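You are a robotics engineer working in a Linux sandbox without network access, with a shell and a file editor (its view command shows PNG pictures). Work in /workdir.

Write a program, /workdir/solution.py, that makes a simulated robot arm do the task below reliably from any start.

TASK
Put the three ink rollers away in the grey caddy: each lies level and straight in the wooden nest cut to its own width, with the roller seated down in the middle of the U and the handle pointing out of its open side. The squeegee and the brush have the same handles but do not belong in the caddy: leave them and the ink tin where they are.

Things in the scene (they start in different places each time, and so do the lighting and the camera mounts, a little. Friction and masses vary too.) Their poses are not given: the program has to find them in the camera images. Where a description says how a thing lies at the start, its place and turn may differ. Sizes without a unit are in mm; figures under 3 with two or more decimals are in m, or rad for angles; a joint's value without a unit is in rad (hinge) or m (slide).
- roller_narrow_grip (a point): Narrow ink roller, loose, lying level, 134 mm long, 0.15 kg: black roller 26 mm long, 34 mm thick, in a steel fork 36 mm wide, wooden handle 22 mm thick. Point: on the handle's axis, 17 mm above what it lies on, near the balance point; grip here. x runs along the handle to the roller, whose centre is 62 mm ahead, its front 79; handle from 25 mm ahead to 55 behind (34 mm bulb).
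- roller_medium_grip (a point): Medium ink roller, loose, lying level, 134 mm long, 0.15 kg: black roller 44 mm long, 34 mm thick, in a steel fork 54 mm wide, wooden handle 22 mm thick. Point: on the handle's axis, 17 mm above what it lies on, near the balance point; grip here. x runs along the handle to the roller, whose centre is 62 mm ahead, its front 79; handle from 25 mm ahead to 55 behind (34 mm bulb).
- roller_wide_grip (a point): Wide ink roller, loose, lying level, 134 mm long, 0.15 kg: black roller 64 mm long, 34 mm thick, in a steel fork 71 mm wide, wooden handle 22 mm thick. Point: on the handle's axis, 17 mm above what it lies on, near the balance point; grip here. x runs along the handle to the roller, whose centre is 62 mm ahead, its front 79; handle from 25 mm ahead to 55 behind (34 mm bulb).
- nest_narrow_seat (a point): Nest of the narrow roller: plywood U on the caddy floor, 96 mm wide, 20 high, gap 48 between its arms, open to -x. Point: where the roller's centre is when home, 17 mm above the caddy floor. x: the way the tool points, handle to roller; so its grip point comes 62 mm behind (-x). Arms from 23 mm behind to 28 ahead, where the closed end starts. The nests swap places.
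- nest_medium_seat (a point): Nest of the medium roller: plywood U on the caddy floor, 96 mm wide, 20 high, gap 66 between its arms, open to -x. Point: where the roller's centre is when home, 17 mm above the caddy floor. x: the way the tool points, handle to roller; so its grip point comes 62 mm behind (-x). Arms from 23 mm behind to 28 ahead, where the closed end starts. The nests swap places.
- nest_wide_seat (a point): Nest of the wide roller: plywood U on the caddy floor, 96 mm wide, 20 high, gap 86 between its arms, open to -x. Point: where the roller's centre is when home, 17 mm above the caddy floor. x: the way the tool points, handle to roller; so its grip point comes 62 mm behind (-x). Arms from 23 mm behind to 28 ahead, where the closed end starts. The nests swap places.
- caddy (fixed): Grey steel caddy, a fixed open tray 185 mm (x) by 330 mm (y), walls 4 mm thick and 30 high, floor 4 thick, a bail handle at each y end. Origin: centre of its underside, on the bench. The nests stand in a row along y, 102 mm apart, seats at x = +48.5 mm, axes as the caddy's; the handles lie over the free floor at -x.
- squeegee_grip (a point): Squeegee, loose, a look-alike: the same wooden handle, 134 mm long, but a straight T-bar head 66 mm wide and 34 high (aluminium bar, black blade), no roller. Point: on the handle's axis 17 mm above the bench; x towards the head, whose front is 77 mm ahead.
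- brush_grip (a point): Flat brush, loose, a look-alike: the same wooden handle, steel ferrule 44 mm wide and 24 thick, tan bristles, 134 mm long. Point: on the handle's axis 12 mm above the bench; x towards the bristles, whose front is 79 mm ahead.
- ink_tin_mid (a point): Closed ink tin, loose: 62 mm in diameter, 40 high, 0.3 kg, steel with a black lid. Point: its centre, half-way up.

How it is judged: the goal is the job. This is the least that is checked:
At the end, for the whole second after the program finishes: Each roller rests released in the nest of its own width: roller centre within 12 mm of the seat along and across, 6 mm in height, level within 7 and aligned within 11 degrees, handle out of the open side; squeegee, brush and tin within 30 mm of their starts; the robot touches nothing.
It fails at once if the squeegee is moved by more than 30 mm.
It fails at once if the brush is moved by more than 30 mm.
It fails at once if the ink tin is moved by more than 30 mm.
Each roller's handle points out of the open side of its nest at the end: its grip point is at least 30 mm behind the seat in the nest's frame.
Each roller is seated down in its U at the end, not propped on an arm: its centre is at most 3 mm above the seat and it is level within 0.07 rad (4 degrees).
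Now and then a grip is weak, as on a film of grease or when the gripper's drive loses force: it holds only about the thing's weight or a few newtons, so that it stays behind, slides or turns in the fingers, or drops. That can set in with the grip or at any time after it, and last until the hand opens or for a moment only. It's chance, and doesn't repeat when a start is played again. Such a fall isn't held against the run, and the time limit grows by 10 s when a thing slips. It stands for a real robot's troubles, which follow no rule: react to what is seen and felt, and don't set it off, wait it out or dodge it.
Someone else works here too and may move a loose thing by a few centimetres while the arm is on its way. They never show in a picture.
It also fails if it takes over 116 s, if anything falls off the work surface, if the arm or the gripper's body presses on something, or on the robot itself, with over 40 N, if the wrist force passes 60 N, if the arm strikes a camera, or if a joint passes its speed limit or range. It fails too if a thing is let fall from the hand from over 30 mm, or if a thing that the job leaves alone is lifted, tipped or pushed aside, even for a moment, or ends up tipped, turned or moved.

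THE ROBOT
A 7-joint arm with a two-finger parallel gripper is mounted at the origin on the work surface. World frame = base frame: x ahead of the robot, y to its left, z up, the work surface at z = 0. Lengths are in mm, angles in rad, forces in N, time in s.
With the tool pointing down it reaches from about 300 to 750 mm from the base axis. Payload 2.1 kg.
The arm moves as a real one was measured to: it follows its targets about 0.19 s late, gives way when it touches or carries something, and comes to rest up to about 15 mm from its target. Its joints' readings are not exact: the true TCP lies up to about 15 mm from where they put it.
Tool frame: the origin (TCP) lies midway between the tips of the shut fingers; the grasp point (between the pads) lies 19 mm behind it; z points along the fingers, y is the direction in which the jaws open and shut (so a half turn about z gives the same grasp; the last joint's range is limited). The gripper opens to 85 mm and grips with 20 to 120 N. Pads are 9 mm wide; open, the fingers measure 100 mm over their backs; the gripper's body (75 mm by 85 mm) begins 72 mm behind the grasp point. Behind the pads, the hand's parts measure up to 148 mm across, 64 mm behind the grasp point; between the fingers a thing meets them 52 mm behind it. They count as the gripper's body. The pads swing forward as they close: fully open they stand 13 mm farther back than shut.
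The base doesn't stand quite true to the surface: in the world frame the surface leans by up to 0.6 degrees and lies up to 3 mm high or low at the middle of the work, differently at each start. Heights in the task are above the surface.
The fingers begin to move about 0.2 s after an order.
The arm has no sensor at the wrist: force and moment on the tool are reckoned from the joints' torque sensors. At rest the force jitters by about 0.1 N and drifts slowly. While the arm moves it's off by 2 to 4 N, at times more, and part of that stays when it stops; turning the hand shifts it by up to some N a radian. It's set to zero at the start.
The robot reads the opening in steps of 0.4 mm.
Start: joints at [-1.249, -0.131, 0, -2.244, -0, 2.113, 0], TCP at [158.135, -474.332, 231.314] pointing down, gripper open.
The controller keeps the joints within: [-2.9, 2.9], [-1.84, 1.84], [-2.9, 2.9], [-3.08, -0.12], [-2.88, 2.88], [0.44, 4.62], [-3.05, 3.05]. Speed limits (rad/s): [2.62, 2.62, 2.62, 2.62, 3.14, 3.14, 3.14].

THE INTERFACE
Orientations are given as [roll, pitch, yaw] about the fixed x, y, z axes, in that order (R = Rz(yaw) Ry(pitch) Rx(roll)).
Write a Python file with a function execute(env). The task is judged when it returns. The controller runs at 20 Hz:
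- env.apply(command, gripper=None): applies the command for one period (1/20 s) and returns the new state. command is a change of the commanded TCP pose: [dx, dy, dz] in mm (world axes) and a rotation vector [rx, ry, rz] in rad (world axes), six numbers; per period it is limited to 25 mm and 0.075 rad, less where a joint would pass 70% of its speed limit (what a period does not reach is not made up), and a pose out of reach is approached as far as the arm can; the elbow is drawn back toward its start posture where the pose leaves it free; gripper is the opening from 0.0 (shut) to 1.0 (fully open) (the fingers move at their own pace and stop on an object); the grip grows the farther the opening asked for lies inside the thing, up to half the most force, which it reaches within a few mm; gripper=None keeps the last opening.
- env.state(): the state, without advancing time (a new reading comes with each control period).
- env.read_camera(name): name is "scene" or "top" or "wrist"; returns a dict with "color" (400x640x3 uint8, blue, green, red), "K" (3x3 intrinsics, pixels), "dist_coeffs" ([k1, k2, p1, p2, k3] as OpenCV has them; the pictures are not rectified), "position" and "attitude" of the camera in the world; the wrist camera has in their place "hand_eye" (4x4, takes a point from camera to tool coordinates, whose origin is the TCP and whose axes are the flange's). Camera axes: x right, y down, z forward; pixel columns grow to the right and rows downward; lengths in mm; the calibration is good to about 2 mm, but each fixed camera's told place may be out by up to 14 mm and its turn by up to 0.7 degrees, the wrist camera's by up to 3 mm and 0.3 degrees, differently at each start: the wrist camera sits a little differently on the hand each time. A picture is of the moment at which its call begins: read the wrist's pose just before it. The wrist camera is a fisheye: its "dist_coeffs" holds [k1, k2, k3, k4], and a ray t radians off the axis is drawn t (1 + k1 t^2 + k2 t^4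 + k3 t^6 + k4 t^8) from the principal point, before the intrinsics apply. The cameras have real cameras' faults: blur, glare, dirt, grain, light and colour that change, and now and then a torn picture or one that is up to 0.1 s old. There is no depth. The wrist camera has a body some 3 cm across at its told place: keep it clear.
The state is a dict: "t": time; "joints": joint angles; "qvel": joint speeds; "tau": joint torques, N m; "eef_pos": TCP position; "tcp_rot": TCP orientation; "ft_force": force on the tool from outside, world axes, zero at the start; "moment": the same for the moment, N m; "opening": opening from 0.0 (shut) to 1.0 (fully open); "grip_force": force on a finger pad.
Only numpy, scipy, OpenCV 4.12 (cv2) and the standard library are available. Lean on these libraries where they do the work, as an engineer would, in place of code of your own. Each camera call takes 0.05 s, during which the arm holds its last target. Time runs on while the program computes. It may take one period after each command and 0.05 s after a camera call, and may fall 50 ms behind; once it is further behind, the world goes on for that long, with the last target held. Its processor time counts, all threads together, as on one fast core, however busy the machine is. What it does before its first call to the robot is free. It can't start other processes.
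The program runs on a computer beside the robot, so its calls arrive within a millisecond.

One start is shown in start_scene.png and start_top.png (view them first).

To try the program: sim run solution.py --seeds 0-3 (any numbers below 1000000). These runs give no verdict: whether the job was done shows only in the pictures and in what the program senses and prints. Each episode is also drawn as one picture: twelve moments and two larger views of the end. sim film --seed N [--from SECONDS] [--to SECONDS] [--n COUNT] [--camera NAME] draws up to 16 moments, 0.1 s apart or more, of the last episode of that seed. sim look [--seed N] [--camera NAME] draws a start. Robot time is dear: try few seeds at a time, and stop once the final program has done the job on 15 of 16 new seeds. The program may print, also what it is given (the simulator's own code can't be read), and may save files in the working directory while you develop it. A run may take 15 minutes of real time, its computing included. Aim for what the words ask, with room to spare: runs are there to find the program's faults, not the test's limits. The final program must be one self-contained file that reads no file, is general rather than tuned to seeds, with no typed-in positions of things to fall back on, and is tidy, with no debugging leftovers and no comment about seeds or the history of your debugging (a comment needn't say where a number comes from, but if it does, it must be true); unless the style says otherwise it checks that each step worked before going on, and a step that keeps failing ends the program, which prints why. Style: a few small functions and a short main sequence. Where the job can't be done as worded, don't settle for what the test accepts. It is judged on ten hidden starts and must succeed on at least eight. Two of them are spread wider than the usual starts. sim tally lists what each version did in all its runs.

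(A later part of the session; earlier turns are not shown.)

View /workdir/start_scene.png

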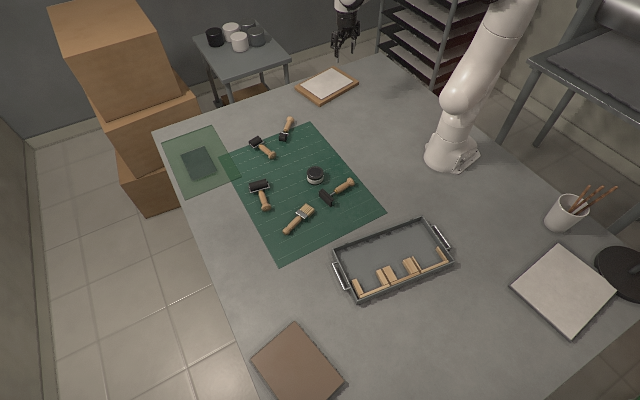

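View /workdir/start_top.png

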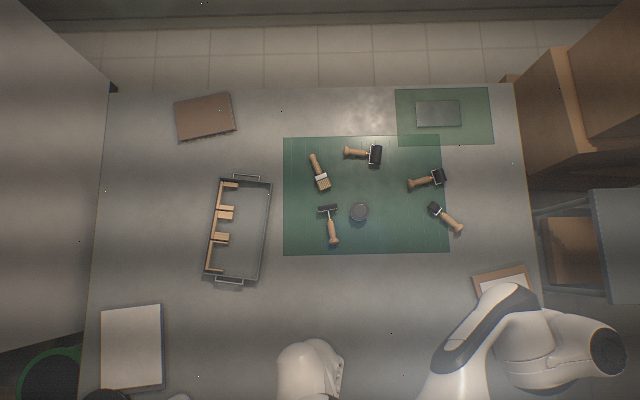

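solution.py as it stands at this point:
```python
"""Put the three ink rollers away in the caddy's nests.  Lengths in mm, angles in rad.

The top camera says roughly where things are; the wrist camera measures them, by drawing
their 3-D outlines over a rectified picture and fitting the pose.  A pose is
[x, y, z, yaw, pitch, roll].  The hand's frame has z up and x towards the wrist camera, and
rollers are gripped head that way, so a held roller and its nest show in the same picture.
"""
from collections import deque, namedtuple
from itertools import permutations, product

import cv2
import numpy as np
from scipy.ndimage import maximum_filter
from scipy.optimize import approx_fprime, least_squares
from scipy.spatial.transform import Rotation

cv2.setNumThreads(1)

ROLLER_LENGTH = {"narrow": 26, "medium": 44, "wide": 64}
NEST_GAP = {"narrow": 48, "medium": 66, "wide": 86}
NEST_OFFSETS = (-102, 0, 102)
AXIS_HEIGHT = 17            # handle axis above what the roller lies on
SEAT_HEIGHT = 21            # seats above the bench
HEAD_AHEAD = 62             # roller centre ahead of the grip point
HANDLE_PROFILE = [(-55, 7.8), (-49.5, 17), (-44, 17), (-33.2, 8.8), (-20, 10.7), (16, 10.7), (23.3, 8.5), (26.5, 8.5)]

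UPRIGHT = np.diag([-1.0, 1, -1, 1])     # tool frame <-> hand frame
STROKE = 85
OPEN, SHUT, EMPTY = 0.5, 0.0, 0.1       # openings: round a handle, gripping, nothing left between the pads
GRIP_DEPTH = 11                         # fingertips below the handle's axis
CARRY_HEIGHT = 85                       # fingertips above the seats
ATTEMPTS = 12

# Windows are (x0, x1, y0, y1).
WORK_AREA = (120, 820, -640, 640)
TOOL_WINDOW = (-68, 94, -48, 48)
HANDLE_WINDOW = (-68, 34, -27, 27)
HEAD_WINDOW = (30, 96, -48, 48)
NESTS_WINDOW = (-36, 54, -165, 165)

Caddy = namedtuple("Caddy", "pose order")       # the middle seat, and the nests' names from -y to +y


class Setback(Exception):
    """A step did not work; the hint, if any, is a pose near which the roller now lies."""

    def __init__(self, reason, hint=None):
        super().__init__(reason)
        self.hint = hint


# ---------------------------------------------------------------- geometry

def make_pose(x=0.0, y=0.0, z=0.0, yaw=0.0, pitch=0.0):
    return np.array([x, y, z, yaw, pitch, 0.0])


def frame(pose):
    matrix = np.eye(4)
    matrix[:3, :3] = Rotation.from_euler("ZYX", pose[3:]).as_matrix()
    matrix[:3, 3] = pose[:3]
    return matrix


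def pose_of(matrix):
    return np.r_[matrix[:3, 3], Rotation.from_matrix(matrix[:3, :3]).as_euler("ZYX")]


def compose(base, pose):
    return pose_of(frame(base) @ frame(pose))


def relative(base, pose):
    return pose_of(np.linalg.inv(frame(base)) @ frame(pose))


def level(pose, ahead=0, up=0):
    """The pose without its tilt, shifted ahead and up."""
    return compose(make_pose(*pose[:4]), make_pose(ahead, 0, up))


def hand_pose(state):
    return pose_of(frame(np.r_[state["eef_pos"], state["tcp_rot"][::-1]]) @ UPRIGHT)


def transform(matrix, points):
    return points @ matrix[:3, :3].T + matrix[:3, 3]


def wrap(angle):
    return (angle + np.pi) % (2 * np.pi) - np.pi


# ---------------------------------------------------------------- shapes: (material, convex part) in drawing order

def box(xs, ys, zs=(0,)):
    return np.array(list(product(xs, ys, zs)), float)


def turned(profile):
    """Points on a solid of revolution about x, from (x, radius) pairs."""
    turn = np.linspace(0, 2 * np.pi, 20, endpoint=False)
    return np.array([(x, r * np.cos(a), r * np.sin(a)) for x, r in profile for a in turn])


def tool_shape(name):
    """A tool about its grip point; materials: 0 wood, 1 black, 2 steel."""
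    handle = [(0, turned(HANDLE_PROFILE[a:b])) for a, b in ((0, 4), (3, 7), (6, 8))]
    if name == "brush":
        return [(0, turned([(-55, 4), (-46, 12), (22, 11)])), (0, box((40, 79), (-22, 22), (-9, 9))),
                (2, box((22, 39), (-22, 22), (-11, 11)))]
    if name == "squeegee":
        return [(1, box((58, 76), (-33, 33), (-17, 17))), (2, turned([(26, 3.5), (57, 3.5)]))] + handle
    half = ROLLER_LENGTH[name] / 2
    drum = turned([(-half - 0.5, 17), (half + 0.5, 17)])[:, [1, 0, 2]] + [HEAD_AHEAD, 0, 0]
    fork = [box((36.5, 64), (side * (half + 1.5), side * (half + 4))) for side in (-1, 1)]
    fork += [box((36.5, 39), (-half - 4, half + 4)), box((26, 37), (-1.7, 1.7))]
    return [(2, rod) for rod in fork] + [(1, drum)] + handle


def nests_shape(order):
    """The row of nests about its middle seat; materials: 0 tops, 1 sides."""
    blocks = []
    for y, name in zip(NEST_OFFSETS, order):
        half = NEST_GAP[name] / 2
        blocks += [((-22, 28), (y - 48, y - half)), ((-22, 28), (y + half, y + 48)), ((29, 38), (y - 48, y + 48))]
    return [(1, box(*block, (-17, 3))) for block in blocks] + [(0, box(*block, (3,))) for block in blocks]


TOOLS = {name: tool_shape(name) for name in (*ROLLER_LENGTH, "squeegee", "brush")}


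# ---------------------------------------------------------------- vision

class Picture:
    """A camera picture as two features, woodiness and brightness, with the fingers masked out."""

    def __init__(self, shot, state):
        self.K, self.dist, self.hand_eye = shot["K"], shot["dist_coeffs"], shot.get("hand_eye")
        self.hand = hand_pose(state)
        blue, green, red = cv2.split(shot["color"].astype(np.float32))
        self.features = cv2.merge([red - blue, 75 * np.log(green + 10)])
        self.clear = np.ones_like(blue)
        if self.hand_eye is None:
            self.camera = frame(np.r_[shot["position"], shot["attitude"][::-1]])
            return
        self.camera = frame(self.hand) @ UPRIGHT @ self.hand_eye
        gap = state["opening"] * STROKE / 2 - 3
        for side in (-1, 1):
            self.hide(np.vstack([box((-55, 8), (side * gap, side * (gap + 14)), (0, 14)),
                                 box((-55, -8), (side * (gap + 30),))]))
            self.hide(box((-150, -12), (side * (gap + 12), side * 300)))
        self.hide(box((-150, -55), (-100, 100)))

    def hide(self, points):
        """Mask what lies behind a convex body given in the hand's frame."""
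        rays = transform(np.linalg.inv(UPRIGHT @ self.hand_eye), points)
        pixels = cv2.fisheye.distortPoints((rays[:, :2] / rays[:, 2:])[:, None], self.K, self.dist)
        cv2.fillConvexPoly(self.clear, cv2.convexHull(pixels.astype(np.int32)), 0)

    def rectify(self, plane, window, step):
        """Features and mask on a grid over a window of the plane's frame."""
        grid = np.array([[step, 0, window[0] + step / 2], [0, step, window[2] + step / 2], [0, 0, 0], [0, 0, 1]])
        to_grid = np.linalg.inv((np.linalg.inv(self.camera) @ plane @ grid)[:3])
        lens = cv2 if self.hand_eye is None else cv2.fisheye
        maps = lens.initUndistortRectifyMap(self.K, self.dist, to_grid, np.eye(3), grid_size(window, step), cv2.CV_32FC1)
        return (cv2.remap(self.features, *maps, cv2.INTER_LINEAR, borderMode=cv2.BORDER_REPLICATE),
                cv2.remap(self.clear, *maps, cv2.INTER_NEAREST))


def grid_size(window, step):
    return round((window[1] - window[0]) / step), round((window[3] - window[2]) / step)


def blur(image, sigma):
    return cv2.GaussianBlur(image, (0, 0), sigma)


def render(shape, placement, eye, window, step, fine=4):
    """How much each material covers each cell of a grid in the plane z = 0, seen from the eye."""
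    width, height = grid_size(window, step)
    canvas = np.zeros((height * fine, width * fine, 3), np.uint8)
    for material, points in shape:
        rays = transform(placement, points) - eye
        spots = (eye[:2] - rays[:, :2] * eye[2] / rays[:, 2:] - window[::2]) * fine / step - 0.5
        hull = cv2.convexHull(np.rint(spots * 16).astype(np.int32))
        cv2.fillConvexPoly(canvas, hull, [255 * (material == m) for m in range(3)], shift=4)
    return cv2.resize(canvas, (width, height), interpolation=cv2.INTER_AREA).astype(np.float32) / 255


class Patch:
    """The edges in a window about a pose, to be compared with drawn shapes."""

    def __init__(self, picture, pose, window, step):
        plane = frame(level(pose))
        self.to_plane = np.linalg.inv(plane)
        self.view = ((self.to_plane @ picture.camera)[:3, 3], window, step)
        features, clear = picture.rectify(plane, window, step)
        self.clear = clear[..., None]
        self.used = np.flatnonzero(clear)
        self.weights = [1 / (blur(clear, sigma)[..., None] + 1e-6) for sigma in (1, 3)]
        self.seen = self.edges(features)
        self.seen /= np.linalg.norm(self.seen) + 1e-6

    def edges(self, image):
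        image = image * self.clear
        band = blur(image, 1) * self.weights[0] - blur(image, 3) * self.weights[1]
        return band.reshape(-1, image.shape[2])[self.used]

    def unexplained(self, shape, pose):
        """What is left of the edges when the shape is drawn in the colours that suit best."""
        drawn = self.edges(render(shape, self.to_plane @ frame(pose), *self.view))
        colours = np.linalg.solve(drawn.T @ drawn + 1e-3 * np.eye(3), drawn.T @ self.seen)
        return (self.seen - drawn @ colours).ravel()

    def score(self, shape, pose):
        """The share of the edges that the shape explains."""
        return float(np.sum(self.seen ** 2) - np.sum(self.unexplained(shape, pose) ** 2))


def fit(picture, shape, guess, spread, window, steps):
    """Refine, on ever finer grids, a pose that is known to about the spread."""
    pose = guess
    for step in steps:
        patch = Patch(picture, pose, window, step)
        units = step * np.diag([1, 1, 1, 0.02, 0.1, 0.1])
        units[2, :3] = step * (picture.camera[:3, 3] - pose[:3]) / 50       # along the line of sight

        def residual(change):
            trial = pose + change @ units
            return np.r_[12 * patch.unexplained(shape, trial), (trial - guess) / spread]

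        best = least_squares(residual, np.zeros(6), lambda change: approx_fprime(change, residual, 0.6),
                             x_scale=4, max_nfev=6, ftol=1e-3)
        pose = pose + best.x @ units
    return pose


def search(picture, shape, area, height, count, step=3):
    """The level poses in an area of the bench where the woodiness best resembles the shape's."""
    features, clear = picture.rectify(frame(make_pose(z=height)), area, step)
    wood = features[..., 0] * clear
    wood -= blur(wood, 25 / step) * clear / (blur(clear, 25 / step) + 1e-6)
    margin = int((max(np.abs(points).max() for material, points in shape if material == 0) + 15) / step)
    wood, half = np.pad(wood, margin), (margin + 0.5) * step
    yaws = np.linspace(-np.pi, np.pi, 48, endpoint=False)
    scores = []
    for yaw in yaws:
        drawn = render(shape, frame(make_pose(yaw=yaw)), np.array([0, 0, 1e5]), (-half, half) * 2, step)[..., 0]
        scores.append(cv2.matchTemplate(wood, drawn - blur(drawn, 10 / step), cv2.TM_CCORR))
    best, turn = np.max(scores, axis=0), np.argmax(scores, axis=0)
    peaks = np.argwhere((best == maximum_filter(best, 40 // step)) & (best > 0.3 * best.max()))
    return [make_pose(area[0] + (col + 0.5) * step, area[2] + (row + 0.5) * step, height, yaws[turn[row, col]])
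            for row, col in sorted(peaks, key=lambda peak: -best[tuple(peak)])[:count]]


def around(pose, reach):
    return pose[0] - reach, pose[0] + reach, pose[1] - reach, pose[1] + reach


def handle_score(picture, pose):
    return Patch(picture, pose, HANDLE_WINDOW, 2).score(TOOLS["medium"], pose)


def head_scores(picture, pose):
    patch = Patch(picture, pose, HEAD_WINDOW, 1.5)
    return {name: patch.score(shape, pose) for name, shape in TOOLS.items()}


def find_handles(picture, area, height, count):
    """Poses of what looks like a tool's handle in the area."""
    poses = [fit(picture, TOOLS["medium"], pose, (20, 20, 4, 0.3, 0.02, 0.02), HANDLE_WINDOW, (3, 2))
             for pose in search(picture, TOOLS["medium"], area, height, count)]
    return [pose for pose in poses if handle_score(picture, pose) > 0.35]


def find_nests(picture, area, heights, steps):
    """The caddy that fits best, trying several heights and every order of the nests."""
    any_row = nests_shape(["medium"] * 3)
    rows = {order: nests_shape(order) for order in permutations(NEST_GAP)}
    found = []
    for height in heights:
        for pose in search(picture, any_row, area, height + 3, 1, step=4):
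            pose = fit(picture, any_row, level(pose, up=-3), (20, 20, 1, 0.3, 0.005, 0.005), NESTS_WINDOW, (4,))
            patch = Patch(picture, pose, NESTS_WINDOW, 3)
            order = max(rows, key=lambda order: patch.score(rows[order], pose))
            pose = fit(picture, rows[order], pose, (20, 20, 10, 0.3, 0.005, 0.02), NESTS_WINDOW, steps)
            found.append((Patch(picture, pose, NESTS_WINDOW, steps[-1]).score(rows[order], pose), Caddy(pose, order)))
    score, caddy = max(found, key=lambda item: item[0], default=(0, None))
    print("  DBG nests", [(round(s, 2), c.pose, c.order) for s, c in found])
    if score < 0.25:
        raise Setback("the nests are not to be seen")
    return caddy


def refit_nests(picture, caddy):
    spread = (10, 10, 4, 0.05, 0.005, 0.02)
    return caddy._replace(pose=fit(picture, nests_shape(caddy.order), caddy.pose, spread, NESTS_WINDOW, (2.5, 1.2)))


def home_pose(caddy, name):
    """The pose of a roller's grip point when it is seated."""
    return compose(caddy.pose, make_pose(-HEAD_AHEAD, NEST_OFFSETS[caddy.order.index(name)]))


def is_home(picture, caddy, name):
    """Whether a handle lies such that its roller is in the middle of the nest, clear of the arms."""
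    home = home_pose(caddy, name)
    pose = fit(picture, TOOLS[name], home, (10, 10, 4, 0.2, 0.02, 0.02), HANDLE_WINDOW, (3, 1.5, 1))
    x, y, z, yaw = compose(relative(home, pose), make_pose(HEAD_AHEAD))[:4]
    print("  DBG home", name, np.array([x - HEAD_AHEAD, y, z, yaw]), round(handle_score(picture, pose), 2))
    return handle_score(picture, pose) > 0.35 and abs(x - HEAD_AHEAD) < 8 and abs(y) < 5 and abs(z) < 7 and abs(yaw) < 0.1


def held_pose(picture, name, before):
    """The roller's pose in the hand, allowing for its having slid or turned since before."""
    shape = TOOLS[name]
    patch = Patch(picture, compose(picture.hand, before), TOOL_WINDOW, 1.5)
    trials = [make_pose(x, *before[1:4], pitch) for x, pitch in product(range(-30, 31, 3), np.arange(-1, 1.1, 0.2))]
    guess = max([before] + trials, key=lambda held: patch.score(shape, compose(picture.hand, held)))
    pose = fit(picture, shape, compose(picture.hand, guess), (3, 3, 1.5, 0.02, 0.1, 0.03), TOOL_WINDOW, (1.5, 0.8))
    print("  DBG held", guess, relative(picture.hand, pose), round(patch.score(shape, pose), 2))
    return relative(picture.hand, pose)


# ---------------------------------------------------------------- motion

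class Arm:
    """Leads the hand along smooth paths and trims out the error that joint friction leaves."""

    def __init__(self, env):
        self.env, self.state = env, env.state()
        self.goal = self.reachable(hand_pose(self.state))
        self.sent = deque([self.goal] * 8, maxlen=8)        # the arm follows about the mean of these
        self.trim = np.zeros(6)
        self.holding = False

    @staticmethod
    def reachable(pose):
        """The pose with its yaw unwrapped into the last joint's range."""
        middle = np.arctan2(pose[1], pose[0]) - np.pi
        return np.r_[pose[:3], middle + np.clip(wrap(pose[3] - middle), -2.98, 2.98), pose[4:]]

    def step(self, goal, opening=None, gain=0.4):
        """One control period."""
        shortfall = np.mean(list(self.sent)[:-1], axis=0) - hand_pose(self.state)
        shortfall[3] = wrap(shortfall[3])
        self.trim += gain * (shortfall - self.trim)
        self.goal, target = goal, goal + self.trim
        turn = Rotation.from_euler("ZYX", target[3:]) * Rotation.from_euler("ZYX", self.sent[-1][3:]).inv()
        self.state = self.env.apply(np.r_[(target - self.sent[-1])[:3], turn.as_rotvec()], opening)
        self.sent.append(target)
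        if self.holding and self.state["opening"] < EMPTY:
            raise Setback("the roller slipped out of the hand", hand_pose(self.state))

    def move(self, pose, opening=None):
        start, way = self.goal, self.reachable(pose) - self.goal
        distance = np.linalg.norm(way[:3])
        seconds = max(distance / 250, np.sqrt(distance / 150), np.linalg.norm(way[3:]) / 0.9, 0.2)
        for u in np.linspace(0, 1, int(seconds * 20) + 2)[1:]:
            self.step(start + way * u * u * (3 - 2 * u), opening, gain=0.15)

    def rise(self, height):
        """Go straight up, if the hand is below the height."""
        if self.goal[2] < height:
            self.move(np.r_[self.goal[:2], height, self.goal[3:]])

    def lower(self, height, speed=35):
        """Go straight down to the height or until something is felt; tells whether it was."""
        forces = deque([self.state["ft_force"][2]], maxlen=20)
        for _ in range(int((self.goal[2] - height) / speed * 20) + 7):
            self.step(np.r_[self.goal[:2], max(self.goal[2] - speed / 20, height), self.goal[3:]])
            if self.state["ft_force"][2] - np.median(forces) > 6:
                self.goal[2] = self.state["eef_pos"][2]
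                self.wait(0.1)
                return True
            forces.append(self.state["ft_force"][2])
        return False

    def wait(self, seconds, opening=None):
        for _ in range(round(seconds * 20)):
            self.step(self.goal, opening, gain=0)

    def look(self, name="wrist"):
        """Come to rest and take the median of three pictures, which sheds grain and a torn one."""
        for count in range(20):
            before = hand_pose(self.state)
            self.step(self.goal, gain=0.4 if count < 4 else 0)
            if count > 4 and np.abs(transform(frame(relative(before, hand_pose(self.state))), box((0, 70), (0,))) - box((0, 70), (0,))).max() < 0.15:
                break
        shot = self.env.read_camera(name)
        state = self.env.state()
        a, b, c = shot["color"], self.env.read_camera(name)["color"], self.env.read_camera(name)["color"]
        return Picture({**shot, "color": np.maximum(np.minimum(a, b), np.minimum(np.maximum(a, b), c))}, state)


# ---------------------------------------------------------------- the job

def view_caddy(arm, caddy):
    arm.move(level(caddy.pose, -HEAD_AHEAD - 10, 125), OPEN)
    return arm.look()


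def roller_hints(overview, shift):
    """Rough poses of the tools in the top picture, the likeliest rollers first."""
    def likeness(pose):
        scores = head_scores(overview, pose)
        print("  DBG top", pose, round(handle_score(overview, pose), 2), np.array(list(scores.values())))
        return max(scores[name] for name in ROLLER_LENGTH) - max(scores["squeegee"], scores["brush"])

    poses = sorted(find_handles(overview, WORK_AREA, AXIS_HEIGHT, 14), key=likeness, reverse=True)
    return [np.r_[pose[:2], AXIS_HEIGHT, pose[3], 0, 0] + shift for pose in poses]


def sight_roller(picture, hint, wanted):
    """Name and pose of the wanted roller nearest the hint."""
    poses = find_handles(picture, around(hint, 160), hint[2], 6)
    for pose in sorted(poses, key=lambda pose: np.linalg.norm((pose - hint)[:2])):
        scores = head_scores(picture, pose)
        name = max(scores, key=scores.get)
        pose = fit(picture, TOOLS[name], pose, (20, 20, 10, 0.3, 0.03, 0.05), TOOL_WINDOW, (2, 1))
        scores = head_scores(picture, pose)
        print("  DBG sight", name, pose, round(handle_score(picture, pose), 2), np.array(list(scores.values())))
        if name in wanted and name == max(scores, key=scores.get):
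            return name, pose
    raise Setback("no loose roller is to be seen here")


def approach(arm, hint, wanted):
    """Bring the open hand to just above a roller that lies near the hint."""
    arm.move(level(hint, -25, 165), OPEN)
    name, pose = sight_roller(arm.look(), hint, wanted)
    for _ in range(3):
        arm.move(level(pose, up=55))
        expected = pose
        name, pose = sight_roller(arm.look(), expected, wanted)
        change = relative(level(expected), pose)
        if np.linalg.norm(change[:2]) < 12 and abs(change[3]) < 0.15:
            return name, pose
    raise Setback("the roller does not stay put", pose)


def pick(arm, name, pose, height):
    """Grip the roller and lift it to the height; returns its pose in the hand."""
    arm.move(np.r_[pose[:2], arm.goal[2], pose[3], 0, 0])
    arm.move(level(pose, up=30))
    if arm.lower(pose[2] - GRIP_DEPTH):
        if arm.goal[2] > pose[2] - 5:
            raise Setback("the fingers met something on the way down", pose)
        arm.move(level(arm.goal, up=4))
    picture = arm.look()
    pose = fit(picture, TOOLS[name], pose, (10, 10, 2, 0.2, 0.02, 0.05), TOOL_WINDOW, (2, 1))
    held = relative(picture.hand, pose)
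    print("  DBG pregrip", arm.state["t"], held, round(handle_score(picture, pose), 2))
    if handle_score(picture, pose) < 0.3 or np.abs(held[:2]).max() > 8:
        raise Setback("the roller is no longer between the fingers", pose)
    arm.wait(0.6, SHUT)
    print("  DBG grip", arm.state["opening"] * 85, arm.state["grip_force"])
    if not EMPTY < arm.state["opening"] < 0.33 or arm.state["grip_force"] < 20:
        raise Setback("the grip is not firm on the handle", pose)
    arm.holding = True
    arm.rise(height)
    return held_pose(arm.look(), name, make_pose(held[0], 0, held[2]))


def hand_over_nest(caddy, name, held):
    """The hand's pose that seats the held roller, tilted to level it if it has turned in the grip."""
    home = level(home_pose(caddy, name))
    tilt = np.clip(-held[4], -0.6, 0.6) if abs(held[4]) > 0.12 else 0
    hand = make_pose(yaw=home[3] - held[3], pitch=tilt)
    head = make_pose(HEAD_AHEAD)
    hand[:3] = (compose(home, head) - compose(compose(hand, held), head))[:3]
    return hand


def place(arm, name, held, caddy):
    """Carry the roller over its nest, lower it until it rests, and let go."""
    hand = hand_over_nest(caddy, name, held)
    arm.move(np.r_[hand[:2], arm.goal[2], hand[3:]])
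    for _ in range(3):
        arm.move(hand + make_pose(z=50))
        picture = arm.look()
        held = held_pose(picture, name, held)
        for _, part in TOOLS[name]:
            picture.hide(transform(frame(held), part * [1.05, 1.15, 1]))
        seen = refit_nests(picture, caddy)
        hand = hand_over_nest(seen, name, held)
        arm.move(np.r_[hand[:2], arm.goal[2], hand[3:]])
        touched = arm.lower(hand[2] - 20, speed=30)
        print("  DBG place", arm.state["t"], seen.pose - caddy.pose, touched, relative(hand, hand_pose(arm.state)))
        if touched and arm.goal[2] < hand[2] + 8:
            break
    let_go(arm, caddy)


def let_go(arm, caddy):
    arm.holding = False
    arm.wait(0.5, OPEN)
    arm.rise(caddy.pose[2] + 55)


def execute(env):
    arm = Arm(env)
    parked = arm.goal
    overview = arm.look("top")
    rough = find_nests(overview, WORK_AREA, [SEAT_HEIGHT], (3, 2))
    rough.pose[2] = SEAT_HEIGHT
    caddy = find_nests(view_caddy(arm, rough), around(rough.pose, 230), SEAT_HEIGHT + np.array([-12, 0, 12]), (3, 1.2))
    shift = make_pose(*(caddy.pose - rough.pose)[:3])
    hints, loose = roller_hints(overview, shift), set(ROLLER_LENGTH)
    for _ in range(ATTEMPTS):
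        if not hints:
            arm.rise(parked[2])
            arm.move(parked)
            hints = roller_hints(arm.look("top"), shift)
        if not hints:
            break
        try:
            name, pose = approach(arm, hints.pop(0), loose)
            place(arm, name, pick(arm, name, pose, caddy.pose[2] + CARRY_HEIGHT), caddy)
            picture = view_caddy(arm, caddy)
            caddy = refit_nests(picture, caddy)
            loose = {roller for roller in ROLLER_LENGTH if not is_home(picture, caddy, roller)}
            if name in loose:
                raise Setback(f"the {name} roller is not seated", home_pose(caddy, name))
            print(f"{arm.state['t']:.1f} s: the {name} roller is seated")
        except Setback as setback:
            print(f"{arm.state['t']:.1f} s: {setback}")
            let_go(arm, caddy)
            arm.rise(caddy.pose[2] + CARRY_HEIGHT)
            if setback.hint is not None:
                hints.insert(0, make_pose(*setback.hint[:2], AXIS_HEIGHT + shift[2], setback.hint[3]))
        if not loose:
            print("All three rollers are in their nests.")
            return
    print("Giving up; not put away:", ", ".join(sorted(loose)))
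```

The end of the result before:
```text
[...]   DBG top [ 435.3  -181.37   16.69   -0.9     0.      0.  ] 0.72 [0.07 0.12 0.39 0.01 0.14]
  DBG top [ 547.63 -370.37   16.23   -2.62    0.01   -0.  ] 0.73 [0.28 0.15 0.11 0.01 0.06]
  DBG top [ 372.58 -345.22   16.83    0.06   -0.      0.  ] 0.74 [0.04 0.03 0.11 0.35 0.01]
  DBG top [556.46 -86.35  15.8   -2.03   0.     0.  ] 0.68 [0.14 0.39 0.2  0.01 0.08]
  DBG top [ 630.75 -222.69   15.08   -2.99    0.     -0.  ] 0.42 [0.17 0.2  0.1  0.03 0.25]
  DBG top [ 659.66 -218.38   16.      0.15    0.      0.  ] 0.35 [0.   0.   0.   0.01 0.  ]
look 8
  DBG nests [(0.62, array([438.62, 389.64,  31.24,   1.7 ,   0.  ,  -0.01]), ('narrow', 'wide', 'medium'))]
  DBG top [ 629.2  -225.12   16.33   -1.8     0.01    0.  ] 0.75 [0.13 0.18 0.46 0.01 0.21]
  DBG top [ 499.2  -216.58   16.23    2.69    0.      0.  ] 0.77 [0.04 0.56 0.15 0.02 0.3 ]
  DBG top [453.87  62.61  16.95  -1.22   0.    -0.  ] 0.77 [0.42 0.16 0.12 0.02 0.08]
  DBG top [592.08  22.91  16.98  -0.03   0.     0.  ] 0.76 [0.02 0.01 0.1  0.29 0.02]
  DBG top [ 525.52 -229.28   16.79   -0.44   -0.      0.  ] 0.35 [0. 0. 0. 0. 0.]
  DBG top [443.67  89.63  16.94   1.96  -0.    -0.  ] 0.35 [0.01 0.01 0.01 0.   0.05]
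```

```bash
cd /workdir; python3 - <<'E'
s=open('solution.py').read()
def sub(a,b,new):
    global s
    i=s.index(a);j=s.index(b,i);s=s[:i]+new+s[j:]
def rep(a,b):
    global s
    assert s.count(a)==1,a
    s=s.replace(a,b)
sub('def held_pose','# ------------------------------------------------'+'---------------- motion','''def held_pose(picture, name, gripped):
    """The roller's pose in the hand: about as it was gripped, unless it has clearly slid or turned."""
    shape, start = TOOLS[name], compose(picture.hand, gripped)
    steady = fit(picture, shape, start, (4, 4, 1, 0.03, 0.02, 0.03), TOOL_WINDOW, (2, 1))
    patch = Patch(picture, start, TOOL_WINDOW, 1.5)
    _, y, z, yaw = relative(picture.hand, steady)[:4]
    trials = [compose(picture.hand, make_pose(x, y, z, yaw, pitch))
              for x, pitch in product(range(-30, 31, 3), np.arange(-1.2, 1.3, 0.2))]
    slipped = max(trials, key=lambda pose: patch.score(shape, pose))
    slipped = fit(picture, shape, slipped, (4, 3, 1.5, 0.02, 0.15, 0.03), TOOL_WINDOW, (2, 1))
    print("  DBG held", gripped, relative(picture.hand, steady), round(patch.score(shape, steady), 2), relative(picture.hand, slipped), round(patch.score(shape, slipped), 2))
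    return relative(picture.hand, slipped if patch.score(shape, slipped) > 1.2 * patch.score(shape, steady) else steady)


''')
rep("pose) > 0.35]","pose) > 0.45]")
rep("CARRY_HEIGHT = 85 ","CARRY_HEIGHT = 90 ")
sub("    return held_pose(arm.look()","def hand_over","    return make_pose(held[0], 0, held[2])\n\n\n")
sub("def place(","def let_go",'''def place(arm, name, gripped, caddy):
    """Carry the roller to its nest, lower it until it rests, and let go."""
    for _ in range(3):
        arm.move(level(home_pose(caddy, name), -70, CARRY_HEIGHT))      # bare floor shows behind the roller here
        held = held_pose(arm.look(), name, gripped)
        arm.move(hand_over_nest(caddy, name, held) + make_pose(z=50))
        picture = arm.look()
        for _, part in TOOLS[name]:
            picture.hide(transform(frame(held), part * [1.05, 1.15, 1]))
        seen = refit_nests(picture, caddy)
        hand = hand_over_nest(seen, name, held)
        arm.move(np.r_[hand[:2], arm.goal[2], hand[3:]])
        touched = arm.lower(hand[2] - 30, speed=30)
        print("  DBG place", arm.state["t"], seen.pose - caddy.pose, touched, relative(hand, hand_pose(arm.state)))
        if touched and arm.goal[2] < hand[2] + 8:
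            break
        if _ < 2:
            arm.rise(hand[2] + 50)
    let_go(arm, caddy)


''')
rep("for _, part in TOOLS[name]","for material, part in TOOLS[name]")
open('solution.py','w').write(s)
E
cat solution.py recorder.py > dev.py; sim run dev.py --seeds 2-3
```

```text
seed 2: ran (72.72 s, 4.17 s of it while the program computed)
  peaks (forces smoothed over 0.04 s; joint_speed as a share of its limit): {'wrist_N': 8.4, 'joint_speed': 0.51}; upsets: ['roller_narrow was moved 19 mm at 13.6 s']
  printed:
      DBG nests [(0.66, array([574.48, 286.75,  29.51,   1.39,   0.  ,  -0.  ]), ('medium', 'wide', 'narrow'))]
      DBG nests [(0.42, array([576.61, 272.7 ,  24.89,   1.4 ,   0.  ,   0.01]), ('medium', 'wide', 'narrow')), (0.44, array([576.56, 272.78,  23.37,   1.4 ,   0.  ,   0.  ]), ('medium', 'wide', 'narrow')), (0.14, array([576.37, 272.4 ,  39.14,   1.4 ,   0.  ,   0.03]), ('medium', 'wide', 'narrow'))]
      DBG top [636.35 -99.69  17.11  -2.47   0.     0.  ] 0.79 [0.05 0.08 0.21 0.02 0.03]
      DBG top [473.9  -46.89  16.66  -1.71   0.    -0.  ] 0.72 [0.13 0.4  0.23 0.   0.11]
      DBG top [ 553.03 -226.41   17.16   -0.83    0.      0.  ] 0.76 [0.28 0.1  0.11 0.02 0.08]
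      DBG top [351.46 -27.25  16.71   0.22  -0.     0.  ] 0.62 [0.02 0.02 0.05 0.19 0.  ]
      DBG sight medium [468.48 -59.08  19.91  -1.7   -0.01   0.02] 0.69 [0.24 0.53 0.27 0.01 0.28]
      DBG sight medium [466.98 -54.46  19.04  -1.7    0.01   0.01] 0.62 [0.22 0.48 0.24 0.01 0.25]
      DBG pregrip 14.8167 [-2.43 -1.4  10.83  0.    0.01 -0.  ] 0.59
      DBG grip 18.130679156908663 58.93226840067655
      DBG held [-2.43  0.   10.83  0.    0.    0.  ] [-1.48 -0.99 10.67  0.    0.01  0.  ] 0.35 [-1.78 -1.38 10.5   0.01  0.04  0.01] 0.35
      DBG place 24.6583 [-5.34 -0.31 -3.05 -0.    0.    0.01] True [ 0.01 -0.79  7.54 -0.   -0.   -0.  ]
      DBG home narrow [2.13 0.14 0.03 0.01] 0.01
      DBG home medium [-0.15 -0.61  4.84 -0.01] 0.59
      DBG home wide [ 2.02 -0.75 -0.29  0.01] 0.05
    27.3 s: the medium roller is seated
      DBG sight narrow [ 557.5  -251.72   20.48   -0.84    0.01    0.05] 0.81 [0.52 0.12 0.11 0.03 0.03]
      DBG sight narrow [ 556.39 -247.05   18.82   -0.83   -0.01    0.03] 0.83 [0.57 0.1  0.1  0.03 0.03]
      DBG pregrip 37.2917 [-2.02  1.8  10.63  0.   -0.01  0.02] 0.81
      DBG grip 18.130679156908663 59.24870089162141
      DBG held [-2.02  0.   10.63  0.    0.    0.  ] [-1.75 -1.9  10.56 -0.    0.01  0.01] 0.35 [-1.85 -2.62 10.94  0.01  0.06  0.02] 0.34
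      DBG place 48.375 [-5.53  5.89  6.69  0.01  0.    0.  ] True [-0.22 -0.1  -7.25  0.   -0.   -0.  ]
      DBG home narrow [-1.74  1.07 -2.68 -0.01] 0.67
      DBG home medium [-0.35 -1.01  3.37 -0.  ] 0.59
      DBG home wide [-6.45 -0.2   0.59  0.05] 0.04
    51.1 s: the narrow roller is seated
      DBG sight wide [ 629.94 -115.63   21.19   -2.46    0.      0.02] 0.76 [0.14 0.27 0.58 0.04 0.09]
      DBG sight wide [ 628.88 -111.04   20.6    -2.45    0.     -0.  ] 0.74 [0.14 0.25 0.5  0.01 0.09]
      DBG pregrip 58.9833 [ 0.37 -2.75 12.04  0.    0.01  0.  ] 0.69
      DBG grip 18.130679156908663 59.39799647312611
      DBG held [ 0.37  0.   12.04  0.    0.    0.  ] [ 0.61 -0.99 11.75  0.    0.01  0.01] 0.32 [ 0.65 -1.74 12.88  0.    0.1   0.  ] 0.33
      DBG place 68.6417 [-1.25  2.16  0.46  0.    0.    0.  ] True [ 1.2  -1.18  0.59 -0.   -0.   -0.01]
      DBG home narrow [-1.16  0.6  -1.25 -0.01] 0.69
      DBG home medium [ 0.33 -0.94  3.41 -0.  ] 0.59
      DBG home wide [ 0.76 -4.78  1.41 -0.02] 0.71
    71.0 s: the wide roller is seated
    All three rollers are in their nests.
    d/r15863_27662.pkl
seed 3: stopped at 116.01 s: out of time (116.01 s, 7.08 s of it while the program computed)
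  peaks (forces smoothed over 0.04 s; joint_speed as a share of its limit): {'wrist_N': 8.07, 'joint_speed': 0.49}; upsets: ['roller_narrow was moved 25 mm at 1.9 s']
  printed:
      DBG nests [(0.65, array([582.68, 185.69,  27.51,   1.33,   0.  ,  -0.  ]), ('wide', 'narrow', 'medium'))]
      DBG nests [(0.5, array([594.57, 185.97,  23.  ,   1.34,   0.  ,   0.01]), ('wide', 'narrow', 'medium')), (0.51, array([594.96, 185.92,  23.54,   1.34,   0.  ,   0.01]), ('wide', 'narrow', 'medium')), (0.5, array([595.02, 185.77,  24.62,   1.34,   0.  ,   0.01]), ('wide', 'narrow', 'medium'))]
      DBG top [ 486.12 -106.67   16.47   -2.07    0.     -0.  ] 0.73 [0.4  0.23 0.18 0.01 0.1 ]
      DBG top [ 511.05 -283.35   17.3     0.58   -0.      0.  ] 0.77 [0.14 0.2  0.48 0.02 0.26]
      DBG top [612.54 -86.87  16.94  -0.34   0.    -0.  ] 0.74 [0.03 0.41 0.13 0.02 0.15]
      DBG top [756.02 -32.97  17.47   0.32   0.    -0.  ] 0.6 [0.03 0.04 0.15 0.26 0.01]
      DBG top [ 344.61 -207.76   15.28    2.74    0.     -0.  ] 0.49 [0.07 0.24 0.07 0.   0.33]
      DBG sight narrow [478.54 -89.31  18.45  -2.09   0.     0.04] 0.59 [0.41 0.21 0.15 0.02 0.09]
      DBG sight narrow [477.39 -83.68  18.04  -2.07   0.01   0.04] 0.56 [0.42 0.19 0.16 0.02 0.12]
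      DBG pregrip 13.4083 [-1.53 -1.89 11.29 -0.    0.02  0.06] 0.49
      DBG grip 18.130679156908663 59.21180156758055
      DBG held [-1.53  0.   11.29  0.    0.    0.  ] [-1.03 -1.19 11.31  0.03  0.01  0.02] 0.38 [-0.89 -2.12 11.76  0.04  0.07  0.04] 0.38
      DBG place 22.9583 [-1.    1.58  0.48  0.    0.   -0.  ] True [ 0.05 -0.53  0.42 -0.   -0.   -0.  ]
      DBG home narrow [-0.58 -2.23  1.45 -0.02] 0.58
      DBG home medium [-5.19 -1.86 -0.53  0.07] 0.02
      DBG home wide [ 0.02 -0.08  0.37  0.07] 0.05
    25.4 s: the narrow roller is seated
      DBG sight medium [616.37 -92.66  20.02  -0.35  -0.01   0.03] 0.75 [0.1  0.5  0.14 0.02 0.26]
      DBG sight medium [614.22 -88.77  19.46  -0.35  -0.     0.01] 0.73 [0.07 0.36 0.11 0.01 0.19]
      DBG pregrip 35.85 [-2.74  1.94 12.05  0.   -0.01  0.  ] 0.58
      DBG grip 18.130679156908663 59.25857840877143
      DBG held [-2.74  0.   12.05  0.    0.    0.  ] [-2.29 -0.72 12.49  0.01 -0.   -0.  ] 0.33 [-2.21 -1.5  13.07  0.02 -0.   -0.01] 0.32
      DBG place 47.4917 [-1.77  7.27  3.57  0.01  0.   -0.01] True [ 0.38 -0.95 -3.66 -0.   -0.   -0.01]
      DBG home narrow [-1.23 -2.71  0.01 -0.03] 0.59
      DBG home medium [ 0.89 -3.97 -3.95 -0.02] 0.65
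      DBG home wide [-1.69  2.39  0.23  0.1 ] 0.05
    50.2 s: the medium roller is seated
      DBG sight wide [ 508.98 -290.12   19.58    0.58    0.      0.02] 0.66 [0.19 0.35 0.65 0.03 0.25]
      DBG sight wide [ 509.92 -285.85   20.4     0.59    0.01   -0.  ] 0.68 [0.23 0.38 0.7  0.03 0.28]
      DBG pregrip 58.0667 [ 1.11  2.86 11.09  0.    0.01 -0.03] 0.65
      DBG grip 18.130679156908663 59.64791409205645
      DBG held [ 1.11  0.   11.09  0.    0.    0.  ] [ 0.64 -0.55 11.16  0.02  0.02 -0.01] 0.37 [ 0.61 -0.7  12.21  0.01  0.07 -0.02] 0.37
      DBG place 66.3167 [-2.9   0.31 -5.39  0.    0.   -0.02] True [-0.3   0.55  9.06 -0.   -0.   -0.  ]
      DBG held [ 1.11  0.   11.09  0.    0.    0.  ] [ 0.47 -0.48 10.98  0.02  0.03 -0.01] 0.35 [ 0.65 -0.35 12.11  0.02  0.13 -0.01] 0.34
      DBG place 72.4333 [-3.26  0.36 -6.21  0.   -0.   -0.01] True [ 0.36 -0.41  9.71 -0.   -0.   -0.  ]
      DBG held [ 1.11  0.   11.09  0.    0.    0.  ] [ 0.44 -0.49 11.08  0.03  0.03 -0.01] 0.3 [ 0.92 -0.81 12.85  0.03  0.18  0.01] 0.29
      DBG place 78.9083 [-3.38  0.28 -5.92 -0.    0.   -0.01] True [ 0.33 -0.4   9.25 -0.   -0.   -0.  ]
      DBG home narrow [-0.82 -2.88  1.31 -0.03] 0.53
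      DBG home medium [ 0.94 -4.52 -3.37 -0.02] 0.62
      DBG home wide [-0.02 -1.66  7.5  -0.02] 0.46
    81.5 s: the wide roller is not seated
      DBG sight wide [679.74  96.2   25.73   1.31   0.    -0.02] 0.55 [0.05 0.09 0.19 0.01 0.06]
      DBG sight wide [678.04  99.98  27.33   1.32   0.    -0.04] 0.59 [0.06 0.1  0.18 0.01 0.08]
      DBG pregrip 89.0167 [ 1.22  2.62 10.93  0.01  0.01 -0.04] 0.63
      DBG grip 18.130679156908663 59.844411285594106
      DBG held [ 1.22  0.   10.93  0.    0.    0.  ] [ 0.52 -0.95 11.17  0.02  0.02 -0.01] 0.3 [ 0.61 -0.8  12.57  0.01  0.09 -0.01] 0.31
      DBG place 96.3083 [-3.53  0.48 -6.22  0.    0.   -0.01] True [ 0.14  0.01 10.7  -0.   -0.   -0.  ]
      DBG held [ 1.22  0.   10.93  0.    0.    0.  ] [ 0.49 -0.39 10.75  0.02  0.03 -0.01] 0.35 [ 0.6  -0.31 11.48  0.01  0.12 -0.01] 0.37
      DBG place 102.6333 [-3.38  0.35 -6.33  0.    0.   -0.01] True [ 0.7   0.13  9.48 -0.   -0.   -0.  ]
      DBG held [ 1.22  0.   10.93  0.    0.    0.  ] [ 0.47 -0.93 10.7   0.02  0.03 -0.01] 0.3 [ 0.97 -0.94 12.32  0.02  0.19  0.01] 0.3
      DBG place 109.2833 [-3.23  0.38 -6.22  0.    0.   -0.01] True [ 0.41 -0.15  9.44 -0.   -0.   -0.  ]
      DBG home narrow [-0.74 -2.92  1.27 -0.03] 0.54
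      DBG home medium [ 2.72 -5.23 -5.02 -0.03] 0.62
      DBG home wide [-0.45 -1.91 10.59 -0.03] 0.46
    111.9 s: the wide roller is not seated
      DBG sight wide [679.5   96.63  25.88   1.31   0.    -0.01] 0.53 [0.05 0.09 0.19 0.01 0.06]
    d/r15939_27901.pkl
seed 2 drawn, picture: /workdir/pics/film_4_2.png
seed 3 drawn, picture: /workdir/pics/film_4_3.png
2 run
```

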